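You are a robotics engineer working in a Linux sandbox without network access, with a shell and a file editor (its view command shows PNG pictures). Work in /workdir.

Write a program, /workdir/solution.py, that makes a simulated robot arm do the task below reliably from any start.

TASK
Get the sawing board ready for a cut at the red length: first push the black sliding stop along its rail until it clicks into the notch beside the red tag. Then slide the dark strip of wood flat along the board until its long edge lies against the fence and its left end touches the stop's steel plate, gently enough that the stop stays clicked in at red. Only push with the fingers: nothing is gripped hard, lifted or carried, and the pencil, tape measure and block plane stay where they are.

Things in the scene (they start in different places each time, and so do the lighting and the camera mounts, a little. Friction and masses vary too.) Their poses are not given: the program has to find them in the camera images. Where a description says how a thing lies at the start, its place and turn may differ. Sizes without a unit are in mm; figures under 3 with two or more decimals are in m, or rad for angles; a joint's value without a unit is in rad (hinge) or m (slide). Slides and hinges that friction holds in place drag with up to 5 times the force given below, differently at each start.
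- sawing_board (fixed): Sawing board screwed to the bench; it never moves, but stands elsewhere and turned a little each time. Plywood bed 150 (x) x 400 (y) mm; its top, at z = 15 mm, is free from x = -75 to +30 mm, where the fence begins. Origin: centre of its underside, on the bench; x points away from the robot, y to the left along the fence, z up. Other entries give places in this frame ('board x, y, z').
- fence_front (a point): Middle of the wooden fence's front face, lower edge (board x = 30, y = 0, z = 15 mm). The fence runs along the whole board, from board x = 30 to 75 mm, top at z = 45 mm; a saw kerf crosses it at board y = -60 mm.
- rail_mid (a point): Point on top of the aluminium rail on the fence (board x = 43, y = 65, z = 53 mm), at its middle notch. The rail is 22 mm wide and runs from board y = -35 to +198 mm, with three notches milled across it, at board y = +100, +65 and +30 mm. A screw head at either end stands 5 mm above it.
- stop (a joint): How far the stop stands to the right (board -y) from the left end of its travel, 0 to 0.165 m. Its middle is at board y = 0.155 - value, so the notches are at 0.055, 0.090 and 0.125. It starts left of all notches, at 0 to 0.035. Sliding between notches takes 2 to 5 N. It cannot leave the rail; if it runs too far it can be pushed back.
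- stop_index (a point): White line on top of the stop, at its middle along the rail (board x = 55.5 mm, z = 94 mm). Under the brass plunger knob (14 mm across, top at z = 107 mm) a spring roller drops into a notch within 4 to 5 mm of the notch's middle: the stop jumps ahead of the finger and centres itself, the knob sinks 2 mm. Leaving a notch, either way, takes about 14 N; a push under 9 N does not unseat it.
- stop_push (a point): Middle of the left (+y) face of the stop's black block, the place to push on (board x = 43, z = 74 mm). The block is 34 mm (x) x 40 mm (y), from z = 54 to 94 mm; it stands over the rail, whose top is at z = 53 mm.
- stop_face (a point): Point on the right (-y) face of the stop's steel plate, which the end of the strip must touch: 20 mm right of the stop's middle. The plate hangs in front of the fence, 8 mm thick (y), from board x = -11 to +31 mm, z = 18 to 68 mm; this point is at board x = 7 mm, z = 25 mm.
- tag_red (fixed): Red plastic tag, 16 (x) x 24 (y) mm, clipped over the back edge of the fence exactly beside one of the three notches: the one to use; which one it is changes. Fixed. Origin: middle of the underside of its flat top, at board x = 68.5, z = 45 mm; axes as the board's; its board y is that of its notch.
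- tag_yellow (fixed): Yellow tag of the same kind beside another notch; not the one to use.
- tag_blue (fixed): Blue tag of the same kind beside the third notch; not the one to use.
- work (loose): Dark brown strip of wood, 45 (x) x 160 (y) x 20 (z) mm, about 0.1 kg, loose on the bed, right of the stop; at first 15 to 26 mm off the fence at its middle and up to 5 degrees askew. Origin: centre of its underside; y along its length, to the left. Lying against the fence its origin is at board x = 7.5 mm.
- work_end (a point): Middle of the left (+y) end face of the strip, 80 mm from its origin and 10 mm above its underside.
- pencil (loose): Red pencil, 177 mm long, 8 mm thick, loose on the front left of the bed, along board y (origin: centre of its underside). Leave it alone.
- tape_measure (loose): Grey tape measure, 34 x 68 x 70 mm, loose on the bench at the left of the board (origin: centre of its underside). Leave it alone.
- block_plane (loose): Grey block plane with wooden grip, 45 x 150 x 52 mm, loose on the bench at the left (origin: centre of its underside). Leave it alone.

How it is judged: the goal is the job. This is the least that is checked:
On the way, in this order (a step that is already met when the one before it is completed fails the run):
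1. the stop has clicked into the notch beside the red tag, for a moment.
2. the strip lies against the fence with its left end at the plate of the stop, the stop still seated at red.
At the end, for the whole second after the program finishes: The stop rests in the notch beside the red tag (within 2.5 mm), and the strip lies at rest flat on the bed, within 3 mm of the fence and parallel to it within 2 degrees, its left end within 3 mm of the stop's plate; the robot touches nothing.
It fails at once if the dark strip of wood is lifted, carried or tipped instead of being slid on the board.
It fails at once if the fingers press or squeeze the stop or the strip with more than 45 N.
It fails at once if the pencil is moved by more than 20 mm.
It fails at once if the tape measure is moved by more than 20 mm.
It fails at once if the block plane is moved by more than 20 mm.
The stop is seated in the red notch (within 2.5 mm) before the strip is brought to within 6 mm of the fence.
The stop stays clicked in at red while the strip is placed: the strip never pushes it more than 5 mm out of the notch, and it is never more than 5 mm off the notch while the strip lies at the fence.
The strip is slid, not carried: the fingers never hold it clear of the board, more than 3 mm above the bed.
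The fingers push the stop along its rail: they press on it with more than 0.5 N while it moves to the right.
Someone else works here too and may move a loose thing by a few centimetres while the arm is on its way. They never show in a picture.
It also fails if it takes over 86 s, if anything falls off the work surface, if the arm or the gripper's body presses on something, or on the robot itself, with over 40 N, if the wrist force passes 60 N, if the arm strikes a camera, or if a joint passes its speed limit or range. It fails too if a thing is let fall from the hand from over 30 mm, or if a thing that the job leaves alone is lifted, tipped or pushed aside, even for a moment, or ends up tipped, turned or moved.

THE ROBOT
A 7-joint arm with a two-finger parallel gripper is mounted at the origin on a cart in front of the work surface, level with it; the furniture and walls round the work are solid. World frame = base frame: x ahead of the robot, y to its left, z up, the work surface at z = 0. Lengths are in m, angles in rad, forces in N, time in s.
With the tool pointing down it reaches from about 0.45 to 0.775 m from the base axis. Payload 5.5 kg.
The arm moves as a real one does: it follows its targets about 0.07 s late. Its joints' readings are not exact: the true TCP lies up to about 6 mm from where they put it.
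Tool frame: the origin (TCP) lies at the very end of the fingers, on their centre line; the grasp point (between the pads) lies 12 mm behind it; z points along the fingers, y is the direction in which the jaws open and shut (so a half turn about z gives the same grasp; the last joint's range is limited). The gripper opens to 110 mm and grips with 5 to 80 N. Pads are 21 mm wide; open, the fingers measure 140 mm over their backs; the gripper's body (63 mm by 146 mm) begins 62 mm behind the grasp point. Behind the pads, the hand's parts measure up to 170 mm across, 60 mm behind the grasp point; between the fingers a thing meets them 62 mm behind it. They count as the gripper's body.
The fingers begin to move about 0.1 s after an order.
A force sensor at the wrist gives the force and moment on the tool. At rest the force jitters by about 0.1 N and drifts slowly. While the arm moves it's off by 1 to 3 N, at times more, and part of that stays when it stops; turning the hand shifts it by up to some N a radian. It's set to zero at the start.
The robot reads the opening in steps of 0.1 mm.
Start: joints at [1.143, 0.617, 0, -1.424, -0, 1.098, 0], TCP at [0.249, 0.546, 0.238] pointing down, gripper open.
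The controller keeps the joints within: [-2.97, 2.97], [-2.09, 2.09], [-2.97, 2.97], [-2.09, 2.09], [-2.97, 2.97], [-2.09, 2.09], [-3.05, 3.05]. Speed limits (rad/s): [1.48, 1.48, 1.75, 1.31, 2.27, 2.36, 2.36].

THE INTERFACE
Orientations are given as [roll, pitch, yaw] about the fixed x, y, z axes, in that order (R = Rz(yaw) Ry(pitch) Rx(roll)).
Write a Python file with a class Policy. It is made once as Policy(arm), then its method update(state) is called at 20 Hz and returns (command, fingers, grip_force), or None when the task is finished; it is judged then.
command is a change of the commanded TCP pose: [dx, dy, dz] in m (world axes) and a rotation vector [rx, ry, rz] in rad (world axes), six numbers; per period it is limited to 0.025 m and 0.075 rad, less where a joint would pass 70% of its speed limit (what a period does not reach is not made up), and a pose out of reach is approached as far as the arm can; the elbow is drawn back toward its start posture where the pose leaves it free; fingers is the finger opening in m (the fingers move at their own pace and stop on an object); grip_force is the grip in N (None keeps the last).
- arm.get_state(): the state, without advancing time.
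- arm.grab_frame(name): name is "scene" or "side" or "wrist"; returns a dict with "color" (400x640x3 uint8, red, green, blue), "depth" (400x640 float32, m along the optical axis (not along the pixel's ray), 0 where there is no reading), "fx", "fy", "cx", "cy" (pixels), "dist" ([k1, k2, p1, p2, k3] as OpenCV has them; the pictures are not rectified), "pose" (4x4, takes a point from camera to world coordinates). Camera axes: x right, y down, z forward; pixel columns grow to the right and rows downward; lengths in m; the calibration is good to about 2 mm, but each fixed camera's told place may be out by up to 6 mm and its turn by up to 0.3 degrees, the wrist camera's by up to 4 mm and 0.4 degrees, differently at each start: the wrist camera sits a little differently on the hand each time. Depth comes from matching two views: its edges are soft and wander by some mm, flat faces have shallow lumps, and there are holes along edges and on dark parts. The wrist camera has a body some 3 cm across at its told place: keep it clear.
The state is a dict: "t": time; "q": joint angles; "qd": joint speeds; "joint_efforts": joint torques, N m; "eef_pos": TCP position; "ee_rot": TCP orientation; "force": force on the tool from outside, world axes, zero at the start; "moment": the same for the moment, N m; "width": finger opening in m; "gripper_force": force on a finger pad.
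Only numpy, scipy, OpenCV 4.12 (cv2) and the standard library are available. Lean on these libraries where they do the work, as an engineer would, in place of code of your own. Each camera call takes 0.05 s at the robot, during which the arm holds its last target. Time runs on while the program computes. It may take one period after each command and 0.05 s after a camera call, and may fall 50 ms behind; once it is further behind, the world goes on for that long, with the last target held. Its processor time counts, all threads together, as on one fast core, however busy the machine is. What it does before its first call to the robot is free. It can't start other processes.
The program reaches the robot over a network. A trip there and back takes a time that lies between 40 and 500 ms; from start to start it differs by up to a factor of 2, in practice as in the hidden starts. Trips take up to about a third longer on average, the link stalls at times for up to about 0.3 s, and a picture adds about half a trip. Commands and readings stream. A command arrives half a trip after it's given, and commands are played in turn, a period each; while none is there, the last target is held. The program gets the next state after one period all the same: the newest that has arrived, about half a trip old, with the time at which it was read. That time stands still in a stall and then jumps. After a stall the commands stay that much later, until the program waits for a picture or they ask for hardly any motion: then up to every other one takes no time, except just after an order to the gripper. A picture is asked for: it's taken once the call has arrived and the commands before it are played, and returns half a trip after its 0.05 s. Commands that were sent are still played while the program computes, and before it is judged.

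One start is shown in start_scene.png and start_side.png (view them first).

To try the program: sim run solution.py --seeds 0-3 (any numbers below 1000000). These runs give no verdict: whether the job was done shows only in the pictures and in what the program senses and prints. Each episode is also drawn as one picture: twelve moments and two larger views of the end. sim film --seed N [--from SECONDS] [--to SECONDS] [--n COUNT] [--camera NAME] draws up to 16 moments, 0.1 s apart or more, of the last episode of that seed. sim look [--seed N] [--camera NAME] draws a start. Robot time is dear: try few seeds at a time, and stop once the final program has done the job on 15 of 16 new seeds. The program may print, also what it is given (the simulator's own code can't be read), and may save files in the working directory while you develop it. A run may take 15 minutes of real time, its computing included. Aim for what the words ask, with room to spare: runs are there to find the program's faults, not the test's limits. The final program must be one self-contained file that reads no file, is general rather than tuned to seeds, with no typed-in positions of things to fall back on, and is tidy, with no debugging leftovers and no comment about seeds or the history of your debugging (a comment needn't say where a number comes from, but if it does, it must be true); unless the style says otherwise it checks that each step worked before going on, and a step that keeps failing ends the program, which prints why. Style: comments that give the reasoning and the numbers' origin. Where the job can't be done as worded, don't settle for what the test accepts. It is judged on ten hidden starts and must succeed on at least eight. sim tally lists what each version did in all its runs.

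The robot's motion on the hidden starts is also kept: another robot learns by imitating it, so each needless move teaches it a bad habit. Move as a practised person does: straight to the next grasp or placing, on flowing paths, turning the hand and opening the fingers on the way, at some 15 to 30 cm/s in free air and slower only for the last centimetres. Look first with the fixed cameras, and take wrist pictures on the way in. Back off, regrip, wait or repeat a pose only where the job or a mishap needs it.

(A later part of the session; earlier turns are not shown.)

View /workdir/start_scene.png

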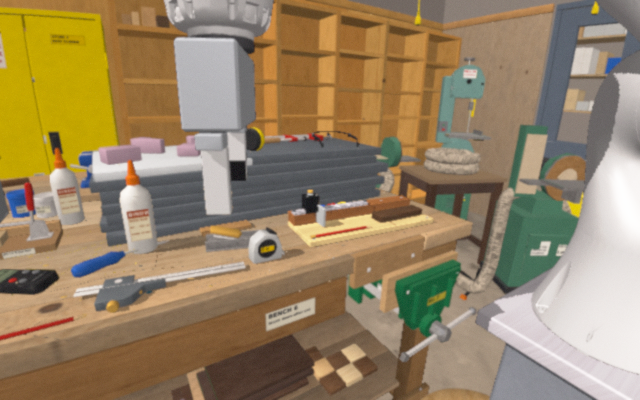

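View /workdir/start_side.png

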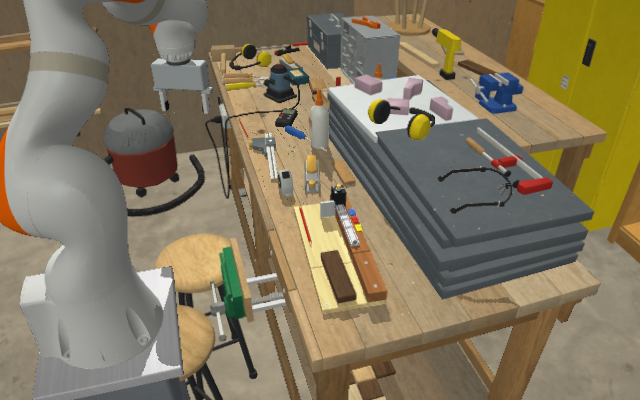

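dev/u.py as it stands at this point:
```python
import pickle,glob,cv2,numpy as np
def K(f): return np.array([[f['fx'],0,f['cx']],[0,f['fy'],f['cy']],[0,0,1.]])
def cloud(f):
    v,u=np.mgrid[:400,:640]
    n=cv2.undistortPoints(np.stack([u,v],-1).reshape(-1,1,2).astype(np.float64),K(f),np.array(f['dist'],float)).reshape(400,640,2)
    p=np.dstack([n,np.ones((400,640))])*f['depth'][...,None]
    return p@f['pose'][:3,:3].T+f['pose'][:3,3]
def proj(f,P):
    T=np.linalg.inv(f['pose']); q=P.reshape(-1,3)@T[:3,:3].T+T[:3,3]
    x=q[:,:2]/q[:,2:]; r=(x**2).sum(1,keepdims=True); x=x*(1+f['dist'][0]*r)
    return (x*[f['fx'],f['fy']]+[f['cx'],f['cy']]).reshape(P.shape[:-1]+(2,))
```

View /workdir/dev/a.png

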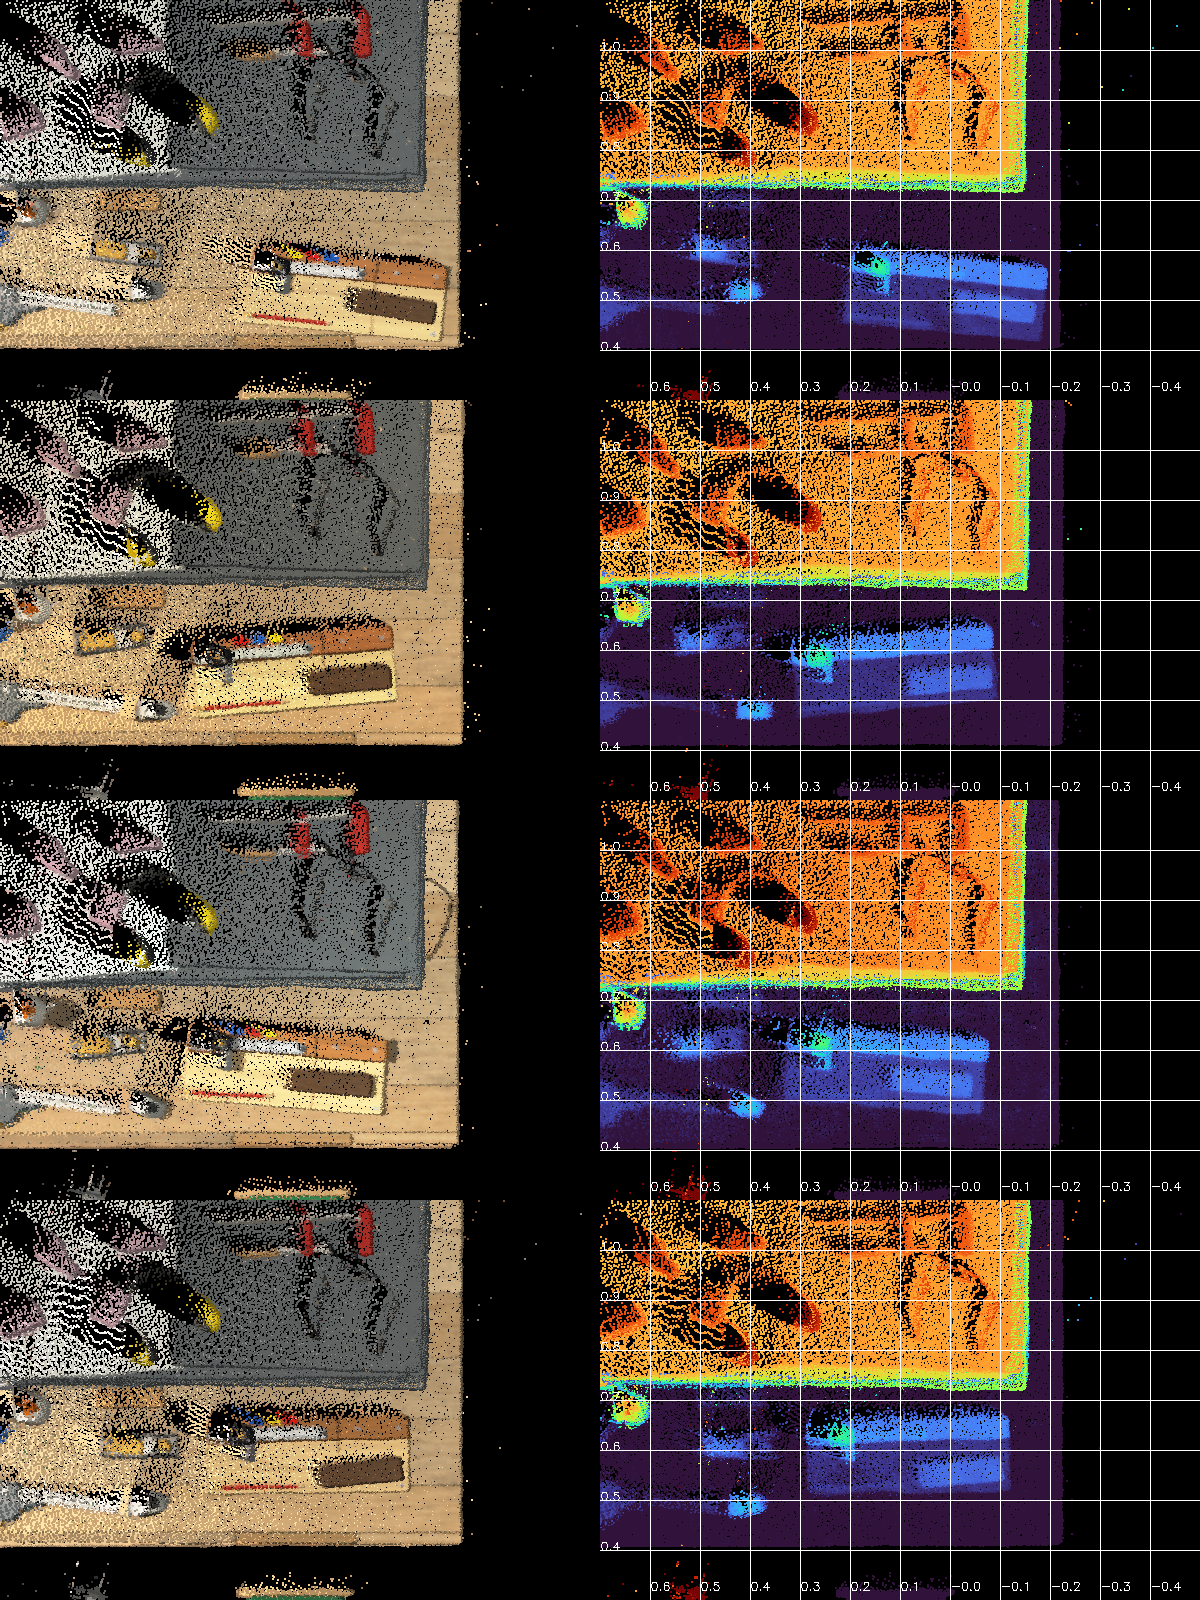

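```bash
cd /workdir; cat > dev/v2.py <<'E'
import sys; sys.path.insert(0,'dev')
from u import *
import itertools
def tags(f):
    P=cloud(f); hsv=cv2.cvtColor(f['color'],cv2.COLOR_RGB2HSV).astype(int)
    h,s,v=hsv[...,0],hsv[...,1],hsv[...,2]
    lvl=(f['depth']>0)&(abs(P[...,2]-.045)<.02)&(v>60)
    M={'r':((h<6)|(h>170))&(s>140),'y':(h>20)&(h<35)&(s>165),'b':(h>98)&(h<125)&(s>120)}
    out={}
    for k,m in M.items():
        n,l,st,c=cv2.connectedComponentsWithStats((m&lvl).astype(np.uint8))
        out[k]=[(np.median(P[l==i],0),st[i,4],np.median(hsv[l==i],0)) for i in range(1,n) if st[i,4]>=6]
    return out
if __name__=='__main__':
  for f in sorted(glob.glob('dev/start_*.pkl')):
    d=pickle.load(open(f,'rb'))
    print(f)
    for k,v in tags(d['side']).items():
        for p,a,c in v: print(' ',k,p.round(4),a,c)
E
python3 dev/v2.py
```

```text
dev/start_1799217600298.pkl
  r [0.5874 0.0763 0.0392] 28 [  1.  222.5 216.5]
  y [2.1651 1.2217 0.0452] 373 [ 26. 229. 107.]
  y [2.168  0.8321 0.0453] 449 [ 26. 231. 107.]
  y [0.5622 1.5834 0.031 ] 6 [ 25.5 210.  108. ]
  y [1.435  1.119  0.0425] 61 [ 26. 219. 112.]
  y [0.6399 1.4197 0.0471] 113 [ 25. 218. 120.]
  y [0.4872 1.2052 0.0272] 7 [ 25. 216. 213.]
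  y [0.4488 1.2023 0.0274] 20 [ 25.  209.5 199.5]
  y [0.5913 0.1103 0.0394] 33 [ 27. 226. 237.]
  b [1.5084 0.7595 0.0468] 175 [108. 176.  70.]
  b [1.4198 0.7735 0.0526] 41 [109. 175.  71.]
  b [1.3916 0.7703 0.0358] 22 [108.5 175.5  70.5]
  b [0.599  0.7509 0.0264] 9 [109. 168. 153.]
  b [0.5842 0.0378 0.0406] 33 [108. 211. 183.]
dev/start_1799217600654.pkl
  r [0.6186 0.2174 0.0417] 30 [  2.  225.5 221.5]
  y [2.1743 1.2053 0.0449] 400 [ 25. 236. 104.]
  y [0.5739 1.567  0.0409] 14 [ 24. 207. 140.]
  y [0.6452 1.4168 0.0443] 126 [ 25. 225. 171.]
  y [1.4493 1.1148 0.0413] 75 [ 25. 228. 130.]
  y [2.1759 0.8499 0.0438] 413 [ 25. 236. 103.]
  y [0.6234 0.1493 0.0423] 35 [ 27. 231. 239.]
  b [1.5213 0.7488 0.0463] 148 [108. 175.  76.]
  b [1.4237 0.7611 0.0512] 47 [108. 174.  84.]
  b [1.4003 0.7665 0.0365] 15 [108. 172.  68.]
  b [0.6221 0.1822 0.0422] 27 [108. 204. 187.]
dev/start_1799217600728.pkl
  r [0.5983 0.8675 0.0284] 6 [  2. 164. 115.]
  r [0.6358 0.1932 0.0483] 28 [  1.  207.5 224. ]
  y [2.1696 0.9692 0.0439] 827 [ 26. 229. 100.]
  y [0.5664 1.5746 0.0469] 12 [ 25. 216. 121.]
  y [0.6429 1.4187 0.0471] 100 [ 25. 219. 128.]
  y [1.4449 1.1237 0.0437] 76 [ 26. 220. 128.]
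  y [0.4878 1.2101 0.0303] 73 [ 25. 211. 186.]
  y [0.6337 0.1622 0.0439] 28 [ 27.  211.5 245. ]
  b [1.5072 0.7631 0.0461] 162 [108. 177.  77.]
  b [1.4301 0.7745 0.0569] 23 [109. 177.  80.]
  b [1.4016 0.787  0.0452] 15 [109. 170.  72.]
  b [0.6083 0.7387 0.0284] 57 [108. 171. 158.]
  b [0.6404 0.2302 0.0462] 26 [109. 184. 211.]
dev/start_1799217600735.pkl
  r [0.6602 0.1209 0.0375] 27 [  1. 226. 201.]
  y [2.1657 1.2008 0.0446] 362 [ 25. 234.  98.]
  y [0.5711 1.5567 0.0345] 9 [ 25. 222. 128.]
  y [0.6446 1.4165 0.0426] 111 [ 25. 219. 135.]
  y [1.4485 1.1151 0.0443] 68 [ 25. 220. 101.]
  y [2.1692 0.8311 0.0448] 424 [ 25. 234.  98.]
  y [0.472  0.3935 0.0327] 9 [ 24. 194.  87.]
  y [0.6589 0.1516 0.0392] 27 [ 24. 226. 226.]
  b [1.5096 0.7578 0.0393] 84 [109. 177.  69.]
  b [1.5809 0.7527 0.055 ] 25 [108. 176.  67.]
  b [1.4226 0.7652 0.0505] 35 [109. 176.  67.]
  b [1.3945 0.7598 0.0403] 12 [109. 173.  62.]
  b [0.6589 0.1884 0.0372] 20 [108.  207.  162.5]
```

```bash
cd /workdir; cat > dev/probe1.py <<'E'
import sys; sys.path.insert(0,'/workdir/dev')
import numpy as np, pickle, time, itertools
from scipy.spatial.transform import Rotation as Rot
from v2 import tags
class Policy:
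    def __init__(s, arm):
        s.arm=arm; s.g=None; s.log=[]; s.fr=[]; s.w=.11
    def update(s, st):
        s.st=st
        if s.g is None:
            s.p=st['eef_pos'].copy(); s.R=Rot.from_euler('xyz',st['ee_rot']); s.g=s.run()
        c=next(s.g,None)
        s.log.append((st,s.p.copy()))
        if c is None:
            pickle.dump((s.fr,s.log),open('/workdir/dev/look_%d.pkl'%(time.time()*1000),'wb')); return None
        return c,s.w,20
    def move(s,p,R,v=.2):
        p0,R0=s.p.copy(),s.R; rv=(R*R0.inv()).as_rotvec()
        n=int(max(np.linalg.norm(p-p0)/v,np.linalg.norm(rv)/.7,.3)*20*1.5)
        for i in range(1,n+1):
            u=i/n; u=u*u*(3-2*u)
            q=p0+(p-p0)*u; Q=Rot.from_rotvec(rv*u)*R0
            c=np.r_[q-s.p,(Q*s.R.inv()).as_rotvec()]; s.p,s.R=q,Q
            yield c
    def look(s,n='wrist'):
        f=s.arm.grab_frame(n); f['st']=s.arm.get_state(); f['cmd']=(s.p.copy(),s.R.as_matrix()); f['name']=n; s.fr.append(f); return f
    def run(s):
        t=tags(s.look('side'))
        best=None
        for c in itertools.product(*t.values()):
            P=np.array([x[0] for x in c]); P=P[np.argsort(-P[:,1])]
            e=abs(np.linalg.norm(P[0]-P[1])-.035)+abs(np.linalg.norm(P[2]-P[1])-.035)+abs(np.linalg.norm(P[0]-P[2])-.07)
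            if best is None or e<best[0]: best=(e,P)
        P=best[1]; d=P[0]-P[2]; yaw=np.arctan2(-d[0],d[1]); B=Rot.from_euler('z',yaw)
        o=P.mean(0)-B.apply([.0685,.065,0]); o[2]=0
        print(o,yaw)
        W=lambda *p:o+B.apply(p)
        H=lambda y,l=0:B*Rot.from_euler('y',l)*Rot.from_euler('xyz',[np.pi,0,np.pi+y])
        s.w=0
        yield from s.move(W(0,.2,.16),H(0))
        s.look()
        for _ in range(5): yield np.zeros(6)
        s.look(); s.look('scene'); s.look('side')
        yield from s.move(W(.043,.2,.125),H(0,-.25))
        s.look()
        s.w=.085
        yield from s.move(W(-.02,-.04,.16),H(.2))
        s.look()
        yield from s.move(W(-.03,-.12,.09),H(.2))
        s.look(); s.look('side')
E
sim run dev/probe1.py --seeds 0-1; ls dev pics
```

```text
seed 0: ran (9.84 s, 0.06 s of it while the program computed)
  peaks (forces smoothed over 0.04 s; joint_speed as a share of its limit): {'wrist_N': 1.9, 'joint_speed': 0.43}
  printed:
    [0.51446812 0.01512692 0.        ] -0.07871848797080822
seed 1: ran (9.62 s)
  peaks (forces smoothed over 0.04 s; joint_speed as a share of its limit): {'wrist_N': 1.91, 'joint_speed': 0.44}
  printed:
    [0.5589291  0.11248084 0.        ] 0.08358842019464253
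seed 0 drawn, picture: /workdir/pics/film_6_0.png
seed 1 drawn, picture: /workdir/pics/film_6_1.png
2 run
dev:
a.png
look_1799217875665.pkl
look_1799217875856.pkl
probe0.py
probe1.py
start_1799217600298.pkl
start_1799217600654.pkl
start_1799217600728.pkl
start_1799217600735.pkl
u.py
v0.py
v1.py
v2.py

pics:
film_6_0.png
film_6_1.png
look_1.png
```

```bash
cd /workdir; cat > dev/v3.py <<'E'
import sys; sys.path.insert(0,'dev')
from u import *
np.set_printoptions(precision=4,suppress=True,linewidth=200)
rows=[]
for fn in sorted(glob.glob('dev/look_*.pkl')):
    fr,log=pickle.load(open(fn,'rb'))
    r=[];r2=[]
    for i,f in enumerate(fr):
        print(i,f['name'],f['st']['t'],f['st']['eef_pos']-f['cmd'][0],f['st']['force'],f['st']['width'], f['cmd'][1].T@(f['pose'][:3,3]-f['cmd'][0]))
        if i in(2,5,6):
            r.append(f['color'][...,::-1]); P=cloud(f)
            hh=cv2.applyColorMap(np.clip((P[...,2]+.01)/.2*255,0,255).astype(np.uint8),cv2.COLORMAP_TURBO); hh[f['depth']==0]=0; r2.append(hh)
    rows+=[np.hstack(r),np.hstack(r2)]
cv2.imwrite('dev/a.png',np.vstack(rows))
E
python3 dev/v3.py
```

View /workdir/dev/a.png

View /workdir/pics/film_6_0.png

```text
0 side 0.1417 [-0. -0. -0.] [0.0762 0.0453 0.0084] 0.110476 [ 1.2392 -0.5583 -0.6292]
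1 wrist 3.7083 [ 0. -0. -0.] [ 0.3782 -0.5451 -0.3337] 0.00042600000000000005 [-0.0681  0.0062 -0.1378]
2 wrist 4.1583 [ 0. -0.  0.] [ 0.3503 -0.5502 -0.2029] 0.00042600000000000005 [-0.0685  0.0058 -0.1377]
3 scene 4.35 [ 0. -0. -0.] [ 0.4274 -0.447  -0.207 ] 0.00042600000000000005 [ 0.6698  0.3729 -0.1424]
4 side 4.5417 [ 0. -0.  0.] [ 0.3652 -0.4034 -0.2188] 0.00042600000000000005 [ 0.206  -1.0481 -0.7047]
5 wrist 5.2417 [-0.0003  0.     -0.0001] [ 0.3949 -0.8436 -0.0649] 0.00042600000000000005 [-0.0684  0.0058 -0.1389]
6 wrist 7.3 [ 0.     -0.0001  0.    ] [ 0.6417 -0.2155 -0.1738] 0.08505800000000001 [-0.0688  0.0065 -0.1377]
7 wrist 8.3167 [-0.0001 -0.0001 -0.0001] [ 0.2949 -0.4407  0.2084] 0.08505800000000001 [-0.0689  0.0072 -0.1391]
8 side 8.5 [-0. -0. -0.] [ 0.3976 -0.2698  0.1766] 0.08505800000000001 [ 0.3172 -0.6786 -0.7747]
0 side 0.1583 [0. 0. 0.] [ 0.0101  0.068  -0.0463] 0.110476 [ 1.2274 -0.5722 -0.6524]
1 wrist 3.225 [ 0.     -0.0001 -0.    ] [-0.1242  0.0958 -0.0738] 0.00042600000000000005 [-0.0681  0.0063 -0.1378]
2 wrist 3.7333 [ 0. -0.  0.] [-0.4521  0.2685 -0.0037] 0.00042600000000000005 [-0.0685  0.0058 -0.1377]
3 scene 3.95 [ 0. -0.  0.] [-0.4053  0.2693 -0.0352] 0.00042600000000000005 [ 0.6032  0.3972 -0.1451]
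4 side 4.175 [0. 0. 0.] [-0.4215  0.2873 -0.0242] 0.00042600000000000005 [ 0.3749 -1.0934 -0.7279]
5 wrist 4.9167 [-0.0002 -0.     -0.0001] [-0.5249  0.0325 -0.1043] 0.00042600000000000005 [-0.0684  0.0058 -0.1389]
6 wrist 6.9833 [ 0. -0.  0.] [-0.1139 -0.0348 -0.0566] 0.08505800000000001 [-0.0688  0.0065 -0.1377]
7 wrist 8.0417 [-0.0001 -0.0001 -0.0001] [-0.2196 -0.2105  0.0856] 0.08505800000000001 [-0.0689  0.0072 -0.139 ]
8 side 8.2583 [ 0. -0. -0.] [-0.1304 -0.0414  0.2942] 0.08505800000000001 [ 0.4917 -0.6895 -0.7979]
```

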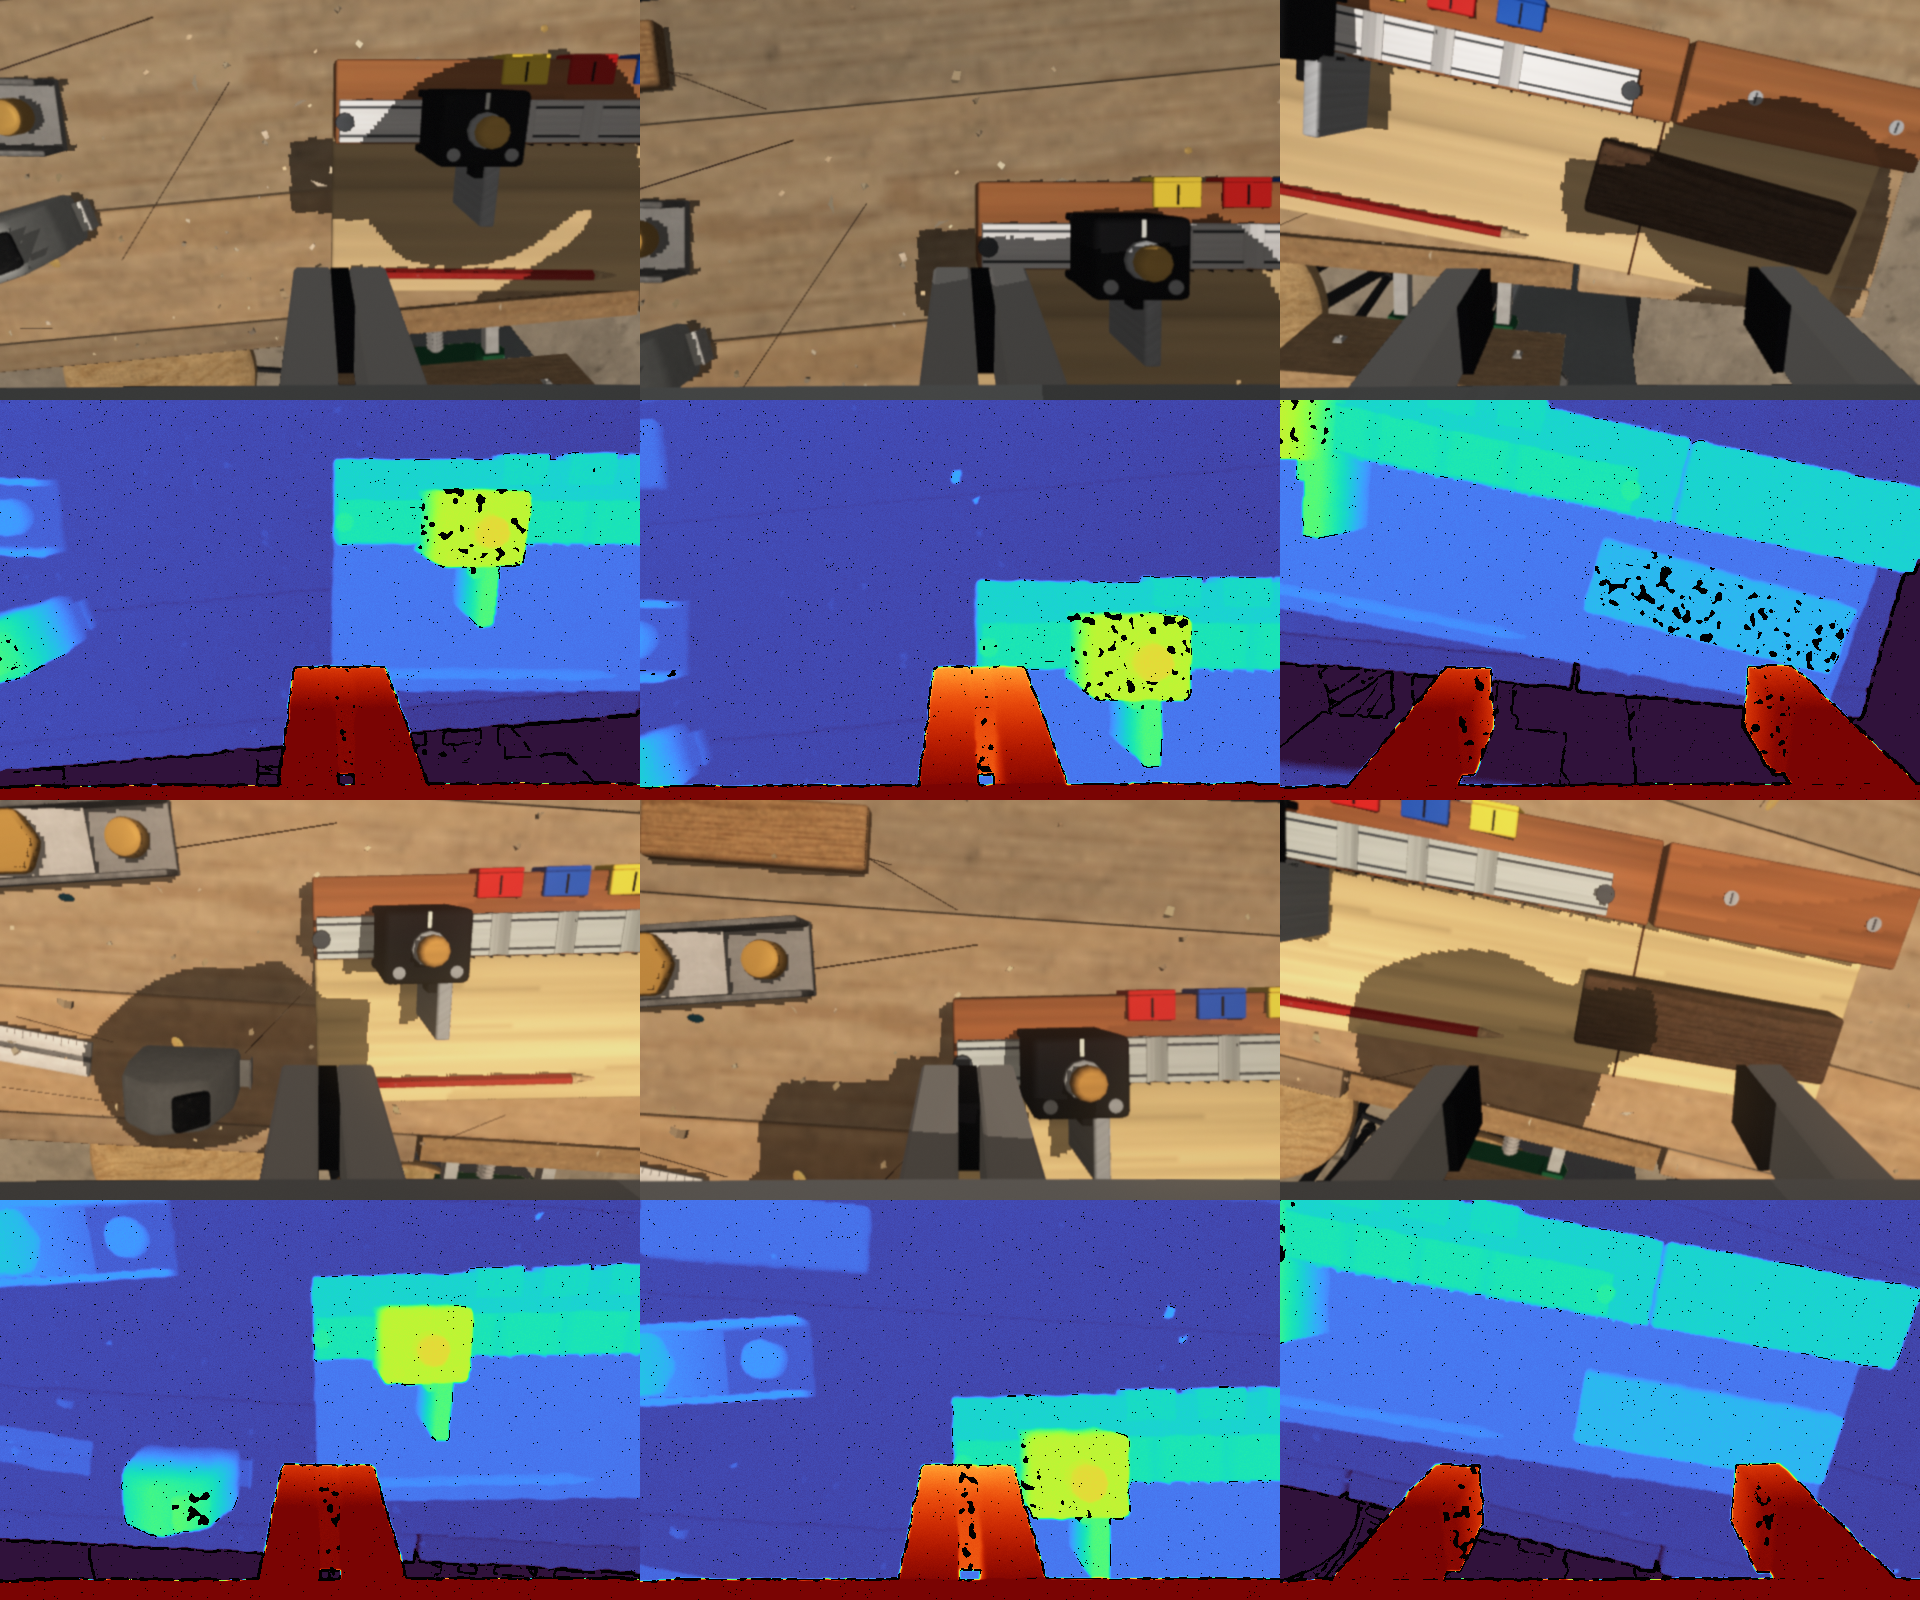

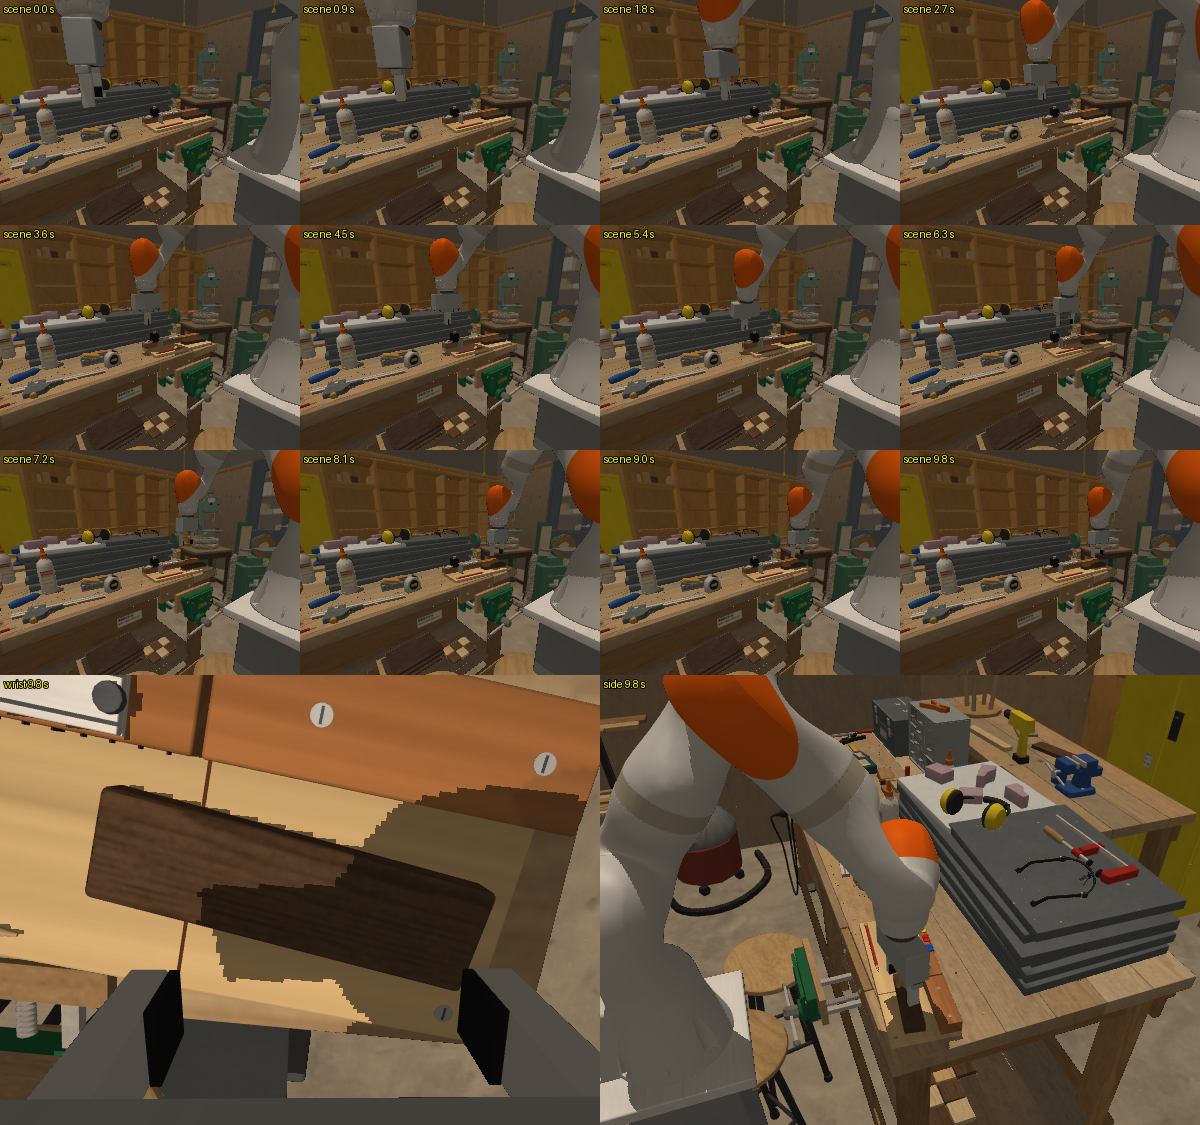

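```bash
cd /workdir; cat > dev/v4.py <<'E'
import sys; sys.path.insert(0,'dev')
from u import *
from scipy.spatial.transform import Rotation as Rot
np.set_printoptions(precision=2,suppress=True,linewidth=200)
rows=[]
for fn in sorted(glob.glob('dev/look_*.pkl')):
    fr,log=pickle.load(open(fn,'rb'))
    r=[]
    for i in (2,6):
        f=fr[i]; p,R=f['cmd']
        P=(cloud(f)-p)@R*1000; ok=(f['depth']>0)&(f['depth']<.17)
        Q=P[ok]
        print(fn,i, 'width',f['st']['width'])
        for z in (-60,-50,-40,-30,-20,-10,-5,-2,0,2):
            k=Q[abs(Q[:,2]-z)<1]
            if len(k)>5:
              a=k[k[:,1]>0];b=k[k[:,1]<0]
              if len(a) and len(b): print(z,len(k),'x',np.percentile(k[:,0],[5,50,95]),'y',np.percentile(b[:,1],[1,99]),np.percentile(a[:,1],[1,99]))
        im=f['color'][230:,:,::-1]; im=(255*(im/255.)**.6).astype(np.uint8)
        r.append(cv2.resize(im,None,fx=3,fy=3,interpolation=cv2.INTER_CUBIC))
    rows+=r
cv2.imwrite('dev/a.png',np.vstack(rows))
f=fr[2]; print(f['cmd'][1].T@f['pose'][:3,:3])
E
python3 dev/v4.py
```

View /workdir/dev/a.png

```text
dev/look_1799217875665.pkl 2 width 0.00042600000000000005
-60 559 x [-11.16 -10.59  -9.96] y [-17.93  -3.83] [ 2.9  55.76]
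-50 593 x [-11.28 -10.63  -4.57] y [-63.14  -3.78] [ 2.17 47.03]
-40 443 x [-11.14 -10.5    0.25] y [-51.58  -3.64] [ 2.34 61.98]
-30 509 x [-11.15 -10.38   6.41] y [-15.24  -0.27] [ 0.41 37.24]
-20 313 x [-11.14 -10.54  -9.5 ] y [-33.21  -0.19] [ 0.53 16.05]
-10 256 x [-11.07 -10.53  -9.42] y [-17.23  -0.28] [ 0.23 15.48]
-5 201 x [-10.84 -10.36  -9.62] y [-18.76  -0.04] [ 0.29 15.87]
-2 63 x [-10.07  -9.66  -0.53] y [-18.72  -0.23] [ 0.27 15.93]
0 21 x [-9.26 -8.69  8.76] y [-26.89  -2.35] [ 1.46 16.22]
2 20 x [-8.47 -7.82 -3.77] y [-17.2  -2.1] [ 0.71 15.85]
dev/look_1799217875665.pkl 6 width 0.08505800000000001
-60 560 x [-11.74 -11.05 -10.33] y [-55.44  -7.04] [41.08 56.04]
-50 803 x [-11.48 -10.58  -3.73] y [-59.08 -41.74] [41.06 57.26]
-40 780 x [-11.43  -9.73   3.17] y [-56.55 -44.22] [44.44 64.55]
-30 799 x [-11.37  -7.72   7.63] y [-56.35 -43.39] [41.98 55.9 ]
-20 600 x [-11.51 -10.3    7.11] y [-55.32 -41.43] [41.8  60.83]
-10 468 x [-11.58 -10.37   7.46] y [-61.6  -41.54] [42.05 58.36]
-5 345 x [-11.42  -9.32   9.48] y [-58.63 -41.59] [42.19 57.95]
-2 111 x [-10.79  -3.54  17.31] y [-62.28 -42.02] [42.61 72.55]
0 52 x [-9.54 -0.21 19.96] y [-80.69 -42.61] [43.02 73.11]
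2 31 x [-8.75 -5.61 30.95] y [-64.11 -41.45] [43.71 74.13]
dev/look_1799217875856.pkl 2 width 0.00042600000000000005
-60 307 x [-11.89 -11.38 -10.82] y [-10.72  -0.46] [ 0.71 47.87]
-50 527 x [-11.83 -11.25  -9.47] y [-28.14  -0.05] [ 0.17 32.52]
-40 443 x [-11.77 -11.1   -4.65] y [-14.82  -0.1 ] [ 0.15 41.55]
-30 431 x [-11.68 -11.05   0.45] y [-12.2   -0.09] [ 0.18 19.3 ]
-20 313 x [-11.65 -11.14 -10.32] y [-14.39  -0.28] [ 0.02 21.23]
-10 251 x [-11.66 -11.08  -9.98] y [-15.05  -0.14] [ 0.36 19.94]
-5 192 x [-11.46 -10.9   -9.82] y [-18.4   -0.05] [ 0.69 21.71]
-2 57 x [-10.58 -10.17   0.44] y [-13.39  -0.61] [ 0.63 60.45]
0 29 x [-9.99 -9.56 10.08] y [-11.09  -1.62] [ 0.27 76.03]
2 19 x [-9.1  -8.54 25.09] y [-17.83  -1.05] [  0.51 110.15]
dev/look_1799217875856.pkl 6 width 0.08505800000000001
-60 273 x [-12.49 -11.89 -11.19] y [-52.2  -5.1] [ 2.18 61.27]
-50 769 x [-11.97 -11.15  -4.79] y [-60.45 -33.18] [43.69 59.64]
-40 730 x [-11.83 -10.73   1.65] y [-52.18 -40.4 ] [48.6  62.14]
-30 757 x [-11.91  -8.6    6.53] y [-55.74 -40.22] [48.49 65.67]
-20 584 x [-12.13 -10.8    7.35] y [-54.18 -37.58] [45.72 83.04]
-10 502 x [-12.07  -9.79   7.18] y [-68.02 -37.53] [45.93 66.3 ]
-5 375 x [-11.96  -9.05   7.04] y [-59.26 -37.6 ] [45.96 67.11]
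-2 123 x [-11.33  -9.37  15.09] y [-73.38 -38.05] [46.22 83.26]
0 70 x [-10.49  -3.91  28.4 ] y [-80.18 -38.57] [ 46.74 104.44]
2 50 x [-9.47  3.38 25.61] y [-82.2  -39.03] [24.76 79.55]
[[ 0.    0.96  0.26]
 [-1.    0.    0.  ]
 [ 0.   -0.26  0.96]]
```

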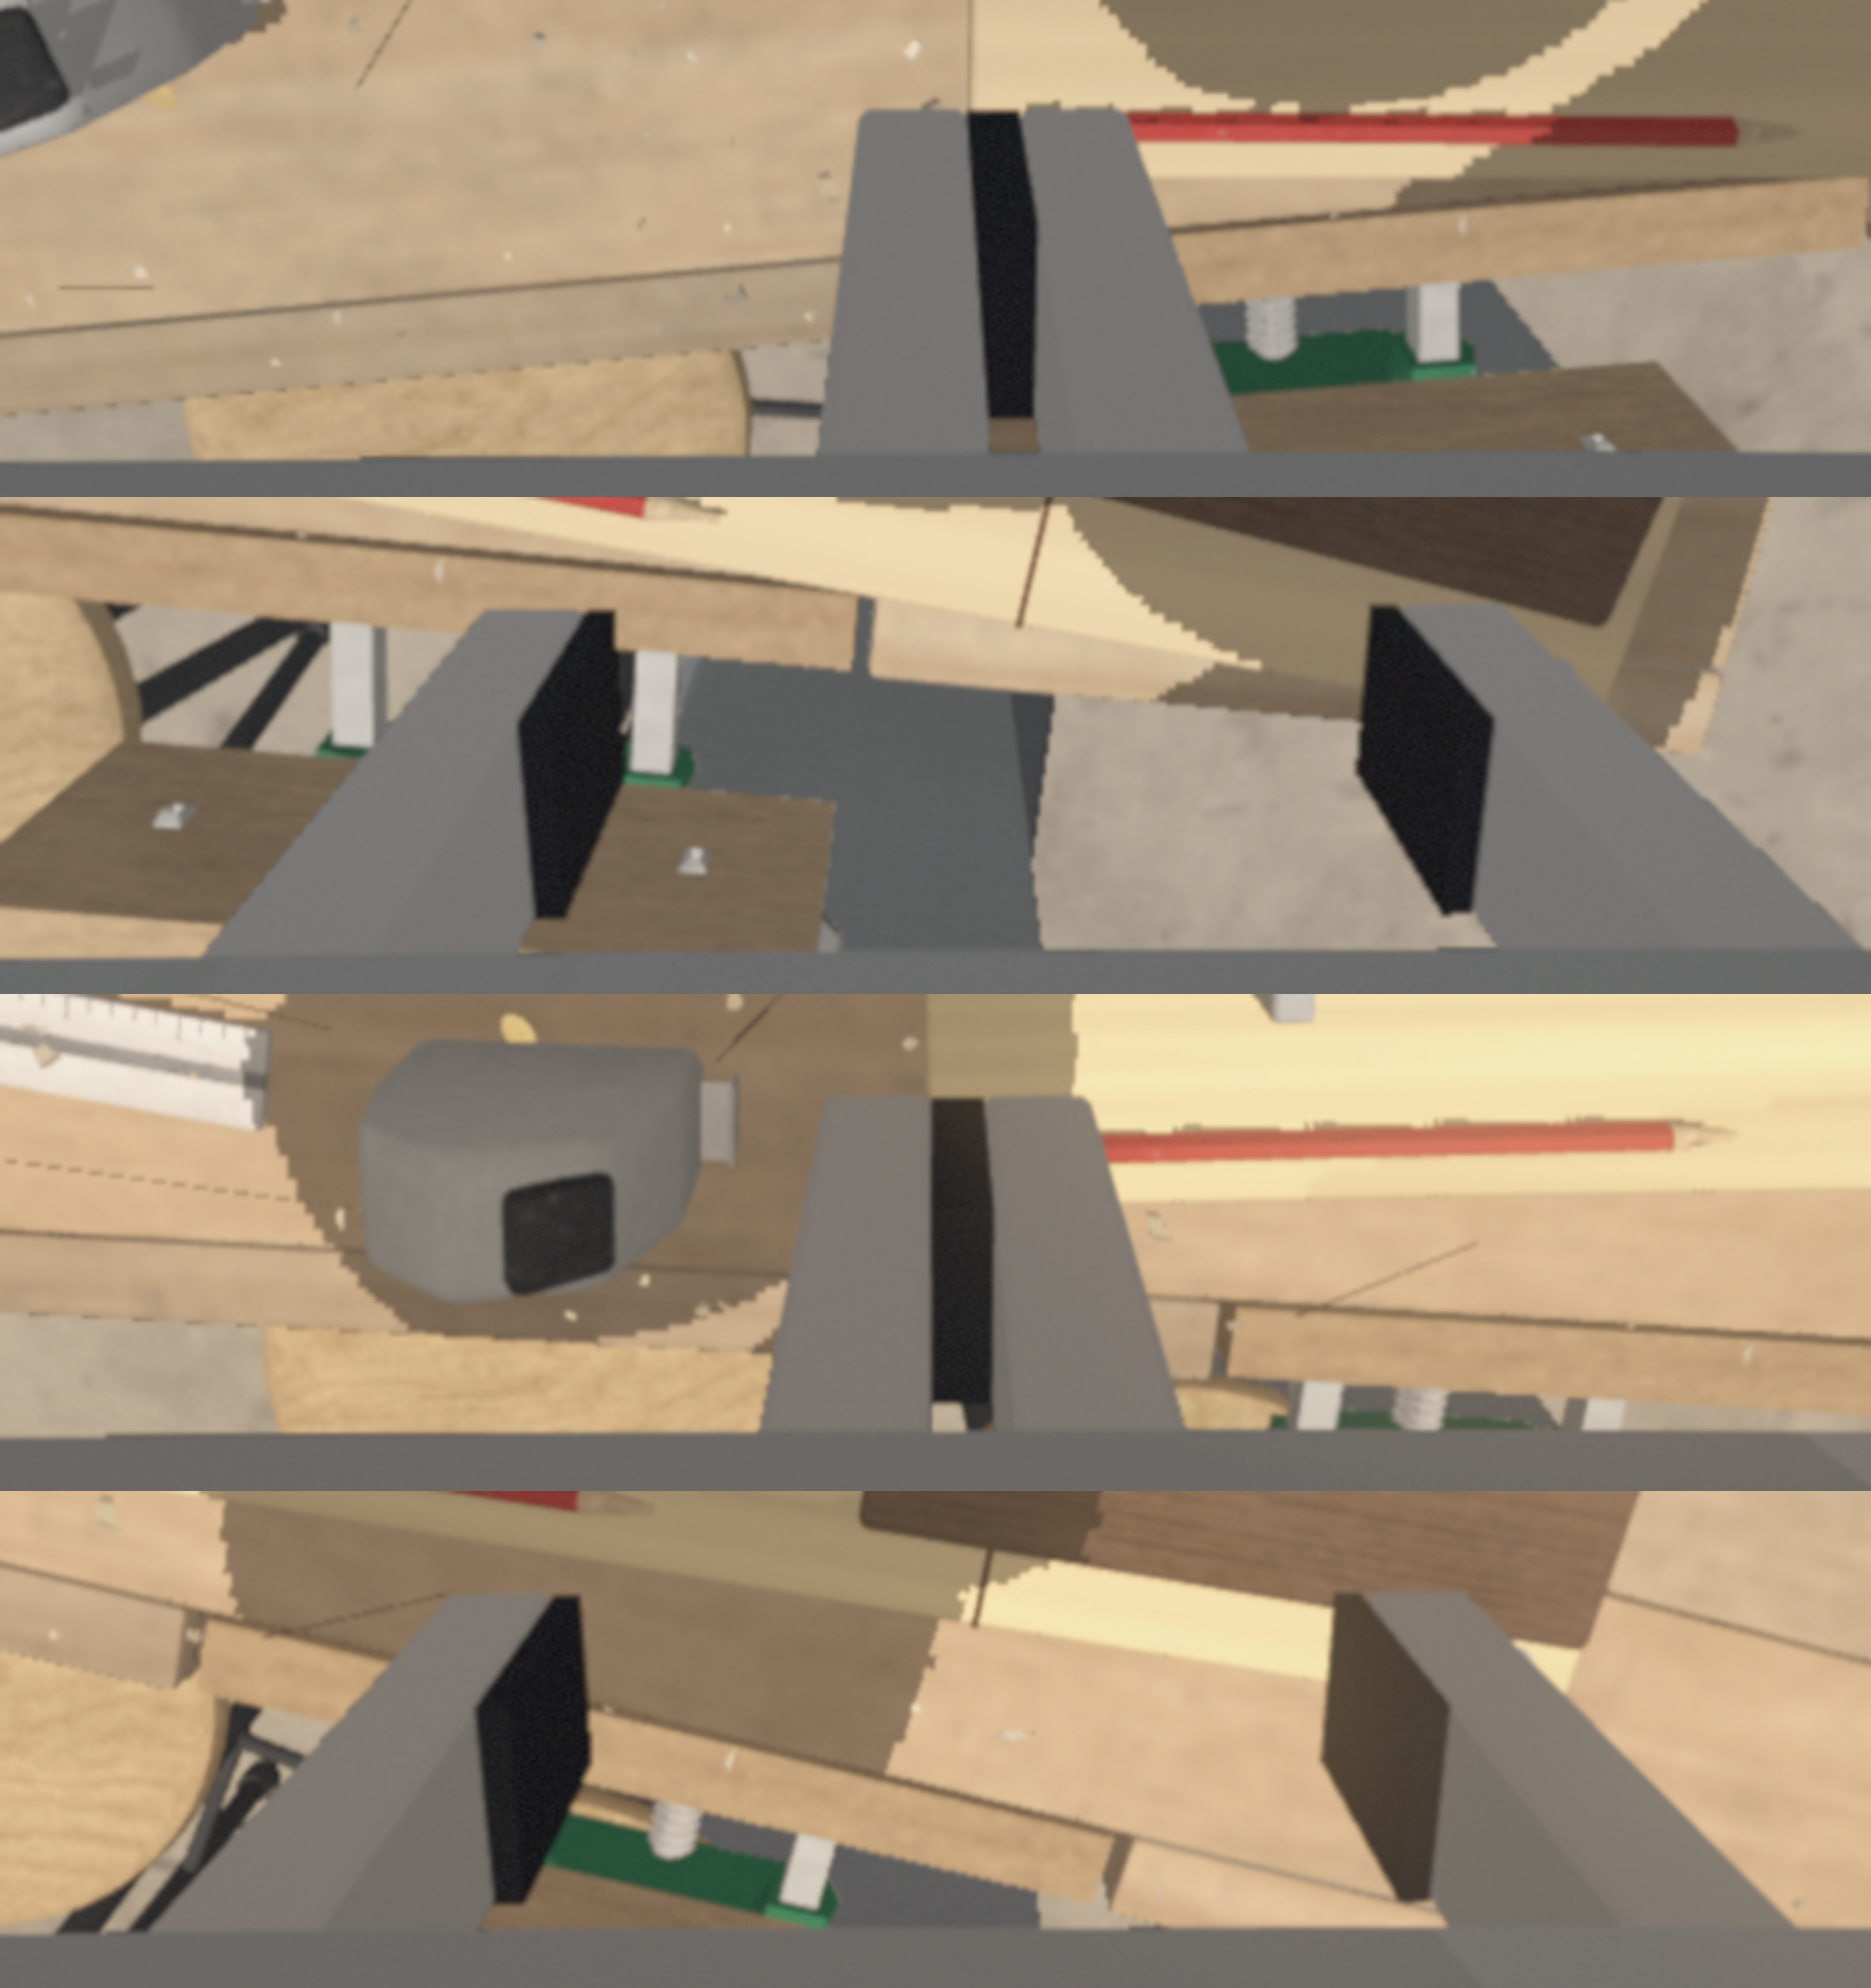

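```bash
cd /workdir; cat > dev/v5.py <<'E'
import sys; sys.path.insert(0,'dev')
from u import *
np.set_printoptions(precision=2,suppress=True,linewidth=200)
fr,log=pickle.load(open(sorted(glob.glob('dev/look_*.pkl'))[0],'rb'))
for st,p in log[::2]:
    print('%.3f'%st['t'],(p-st['eef_pos'])*1000,st['force'],st['moment'],'%.4f'%st['width'])
E
python3 dev/v5.py
```

```text
0.000 [ 0.19 -0.23 -0.05] [0. 0. 0.] [-0. -0. -0.] 0.1105
0.267 [ 1.69 -1.99 -0.47] [-0.01 -0.05 -0.  ] [-0. -0. -0.] 0.1105
0.408 [ 4.42 -5.22 -1.22] [-0.53  0.25  0.21] [0.02 0.02 0.  ] 0.1099
0.500 [ 7.74 -9.1  -2.12] [-0.49  0.55  0.15] [0.03 0.03 0.01] 0.0845
0.592 [ 11.   -12.93  -3.01] [-1.25  0.71 -0.55] [ 0.03  0.02 -0.  ] 0.0480
0.700 [ 13.51 -15.91  -3.7 ] [-1.17  0.52  0.09] [0.03 0.02 0.  ] 0.0084
0.792 [ 16.53 -19.48  -4.54] [-0.94  0.94 -0.5 ] [ 0.03  0.01 -0.  ] 0.0013
0.900 [ 18.4  -21.69  -5.06] [-0.94 -0.09 -0.32] [ 0.03  0.02 -0.  ] 0.0004
1.000 [ 20.51 -24.18  -5.64] [-0.03  0.68 -0.64] [ 0.02  0.03 -0.  ] 0.0004
1.100 [ 22.4  -26.43  -6.17] [-0.21  0.33 -0.3 ] [ 0.02  0.01 -0.  ] 0.0004
1.192 [ 24.87 -29.35  -6.85] [ 0.16  0.33 -0.13] [0.02 0.01 0.  ] 0.0004
1.308 [ 24.68 -29.13  -6.8 ] [-2.01  0.83 -0.58] [ 0.02  0.02 -0.  ] 0.0004
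1.408 [ 25.86 -30.54  -7.13] [-0.53  1.49 -0.74] [ 0.02  0.01 -0.  ] 0.0004
1.508 [ 26.84 -31.69  -7.4 ] [ 0.69  0.82 -0.52] [0.01 0.01 0.  ] 0.0004
1.608 [ 27.6  -32.6   -7.62] [0.   1.87 0.8 ] [0.02 0.   0.01] 0.0004
1.692 [ 30.2  -35.67  -8.34] [ 0.04 -0.31 -0.59] [ 0.01  0.01 -0.  ] 0.0004
1.808 [ 28.5  -33.67  -7.87] [-0.41  0.76 -0.9 ] [ 0. -0.  0.] 0.0004
1.908 [ 28.64 -33.83  -7.91] [ 0.74 -0.42  0.24] [-0. -0.  0.] 0.0004
2.008 [ 28.56 -33.74  -7.89] [ 0.82 -0.59 -0.02] [-0.  0. -0.] 0.0004
2.108 [ 28.25 -33.43  -7.83] [0.21 0.24 0.25] [ 0.   -0.01 -0.  ] 0.0004
2.208 [ 27.78 -32.82  -7.67] [-1.5  -0.34  0.06] [ 0.   -0.01  0.  ] 0.0004
2.300 [ 28.11 -33.2   -7.76] [0.26 1.08 0.91] [-0. -0. -0.] 0.0004
2.392 [ 28.18 -33.28  -7.78] [-0.22 -0.87 -0.66] [-0.01 -0.01  0.  ] 0.0004
2.508 [ 25.03 -29.56  -6.91] [-0.55 -1.2  -1.14] [-0.02 -0.02  0.  ] 0.0004
2.608 [ 23.69 -27.98  -6.54] [ 0.19 -0.75 -0.61] [-0.01 -0.03  0.  ] 0.0004
2.700 [ 23.03 -27.19  -6.36] [ 0.28  0.46 -1.08] [-0.02 -0.02 -0.01] 0.0004
2.808 [ 20.38 -24.06  -5.63] [ 0.9  -0.55 -0.56] [-0.03 -0.02  0.01] 0.0004
2.900 [ 19.18 -22.63  -5.3 ] [ 1.04 -1.15  0.34] [-0.02 -0.03  0.  ] 0.0004
3.008 [ 16.23 -19.14  -4.48] [-0.77 -1.99  0.04] [-0.03 -0.02  0.  ] 0.0004
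3.108 [ 13.84 -16.31  -3.82] [ 1.55  0.32 -0.34] [-0.03 -0.04 -0.01] 0.0004
3.208 [ 11.23 -13.23  -3.1 ] [ 0.29 -1.36 -0.11] [-0.03 -0.04 -0.  ] 0.0004
3.308 [ 8.43 -9.93 -2.31] [ 1.4  -1.55 -0.36] [-0.04 -0.03  0.  ] 0.0004
3.392 [ 6.06 -7.11 -1.67] [ 0.15 -0.96  0.17] [-0.03 -0.03  0.  ] 0.0004
3.500 [ 2.57 -2.99 -0.7 ] [ 0.96 -0.33 -0.59] [-0.04 -0.03  0.  ] 0.0004
3.817 [-0.01  0.03  0.  ] [ 0.48 -0.35 -0.24] [-0.02 -0.02  0.01] 0.0004
3.908 [ 0.01 -0.01  0.  ] [ 0.43 -0.35 -0.29] [-0.01 -0.02  0.  ] 0.0004
4.583 [ 4.46 -0.35 -3.64] [ 0.46 -0.37 -0.23] [-0.02 -0.02  0.01] 0.0004
4.683 [ 14.94  -1.19 -12.23] [ 0.03 -0.93  0.79] [-0.01  0.01  0.  ] 0.0004
4.775 [ 24.4   -1.93 -20.15] [-0.41 -1.16  1.82] [-0.01  0.05  0.01] 0.0004
4.892 [ 23.83  -1.84 -19.69] [ 0.59 -0.88  1.41] [0.   0.13 0.  ] 0.0004
4.983 [ 17.07  -1.27 -13.99] [ 1.62 -0.72  0.92] [-0.01  0.19  0.  ] 0.0004
5.275 [-0.5  -1.99  0.4 ] [ 0.31 -0.74  0.18] [ 0.01  0.34 -0.  ] 0.0004
5.392 [-2.55 -7.5   1.14] [0.1  0.15 0.15] [0.04 0.35 0.01] 0.0004
5.483 [ -5.13 -14.87   2.23] [0.42 0.07 0.03] [0.06 0.33 0.01] 0.0121
5.592 [ -7.39 -21.56   3.25] [0.02 1.11 0.45] [0.08 0.33 0.02] 0.0527
5.683 [ -9.67 -27.99   4.2 ] [1.28 1.1  0.85] [0.06 0.31 0.01] 0.0795
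5.792 [-11.04 -31.82   4.77] [ 0.95 -0.69  0.59] [0.06 0.29 0.01] 0.0845
5.892 [-12.36 -35.5    5.32] [ 0.74 -1.12  0.99] [0.03 0.28 0.02] 0.0849
5.992 [-13.33 -38.23   5.73] [1.82 0.91 0.68] [0.04 0.25 0.01] 0.0851
6.092 [-13.97 -39.99   5.99] [ 1.09  0.77 -0.02] [0.02 0.23 0.01] 0.0851
6.192 [-14.27 -40.8    6.11] [ 0.24 -0.97  0.54] [0.   0.19 0.01] 0.0851
6.292 [-14.23 -40.65   6.08] [-0.8  -1.5   0.85] [0.01 0.18 0.01] 0.0851
6.392 [-13.86 -39.54   5.91] [ 0.35 -0.5  -0.23] [-0.02  0.15  0.  ] 0.0851
6.492 [-13.15 -37.47   5.6 ] [-0.89 -0.36 -1.22] [-0.02  0.12  0.  ] 0.0851
6.583 [-12.6  -35.91   5.37] [-0.6  -1.48 -0.3 ] [-0.02  0.1   0.01] 0.0851
6.683 [-11.2  -31.81   4.74] [ 2.01 -0.87  0.9 ] [-0.03  0.07 -0.  ] 0.0851
6.792 [ -8.98 -25.53   3.82] [ 0.21 -1.38 -0.24] [-0.05  0.05  0.  ] 0.0851
6.883 [ -7.27 -20.64   3.09] [ 1.09 -0.86  1.55] [-0.05  0.02  0.02] 0.0851
6.992 [ -4.52 -12.77   1.91] [ 0.57 -1.19  0.42] [-0.06  0.01  0.  ] 0.0851
7.092 [-2.15 -6.35  0.04] [-0.06 -0.7   0.63] [-0.06  0.01  0.  ] 0.0851
7.400 [-1.5  -7.25 -6.46] [ 0.66 -0.11 -0.1 ] [-0.01 -0.03  0.01] 0.0851
7.483 [ -3.71 -17.8  -15.72] [1.02 1.57 1.08] [ 0.08 -0.04  0.01] 0.0851
7.592 [ -5.42 -26.06 -23.  ] [0.72 1.18 0.79] [ 0.08 -0.03  0.01] 0.0851
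7.700 [ -6.18 -29.46 -26.02] [ 0.41  1.17 -0.21] [ 0.04 -0.03  0.01] 0.0851
7.792 [ -6.47 -30.88 -27.35] [0.62 0.86 0.81] [ 0.01 -0.02  0.01] 0.0851
7.900 [ -5.44 -26.06 -23.11] [0.48 0.82 0.97] [-0.02 -0.02  0.01] 0.0851
7.992 [ -4.12 -19.66 -17.48] [-1.24 -1.63 -0.73] [-0.06 -0.01  0.  ] 0.0851
8.100 [-1.63 -8.23 -7.34] [ 0.28 -1.13 -0.27] [-0.07 -0.    0.01] 0.0851
```

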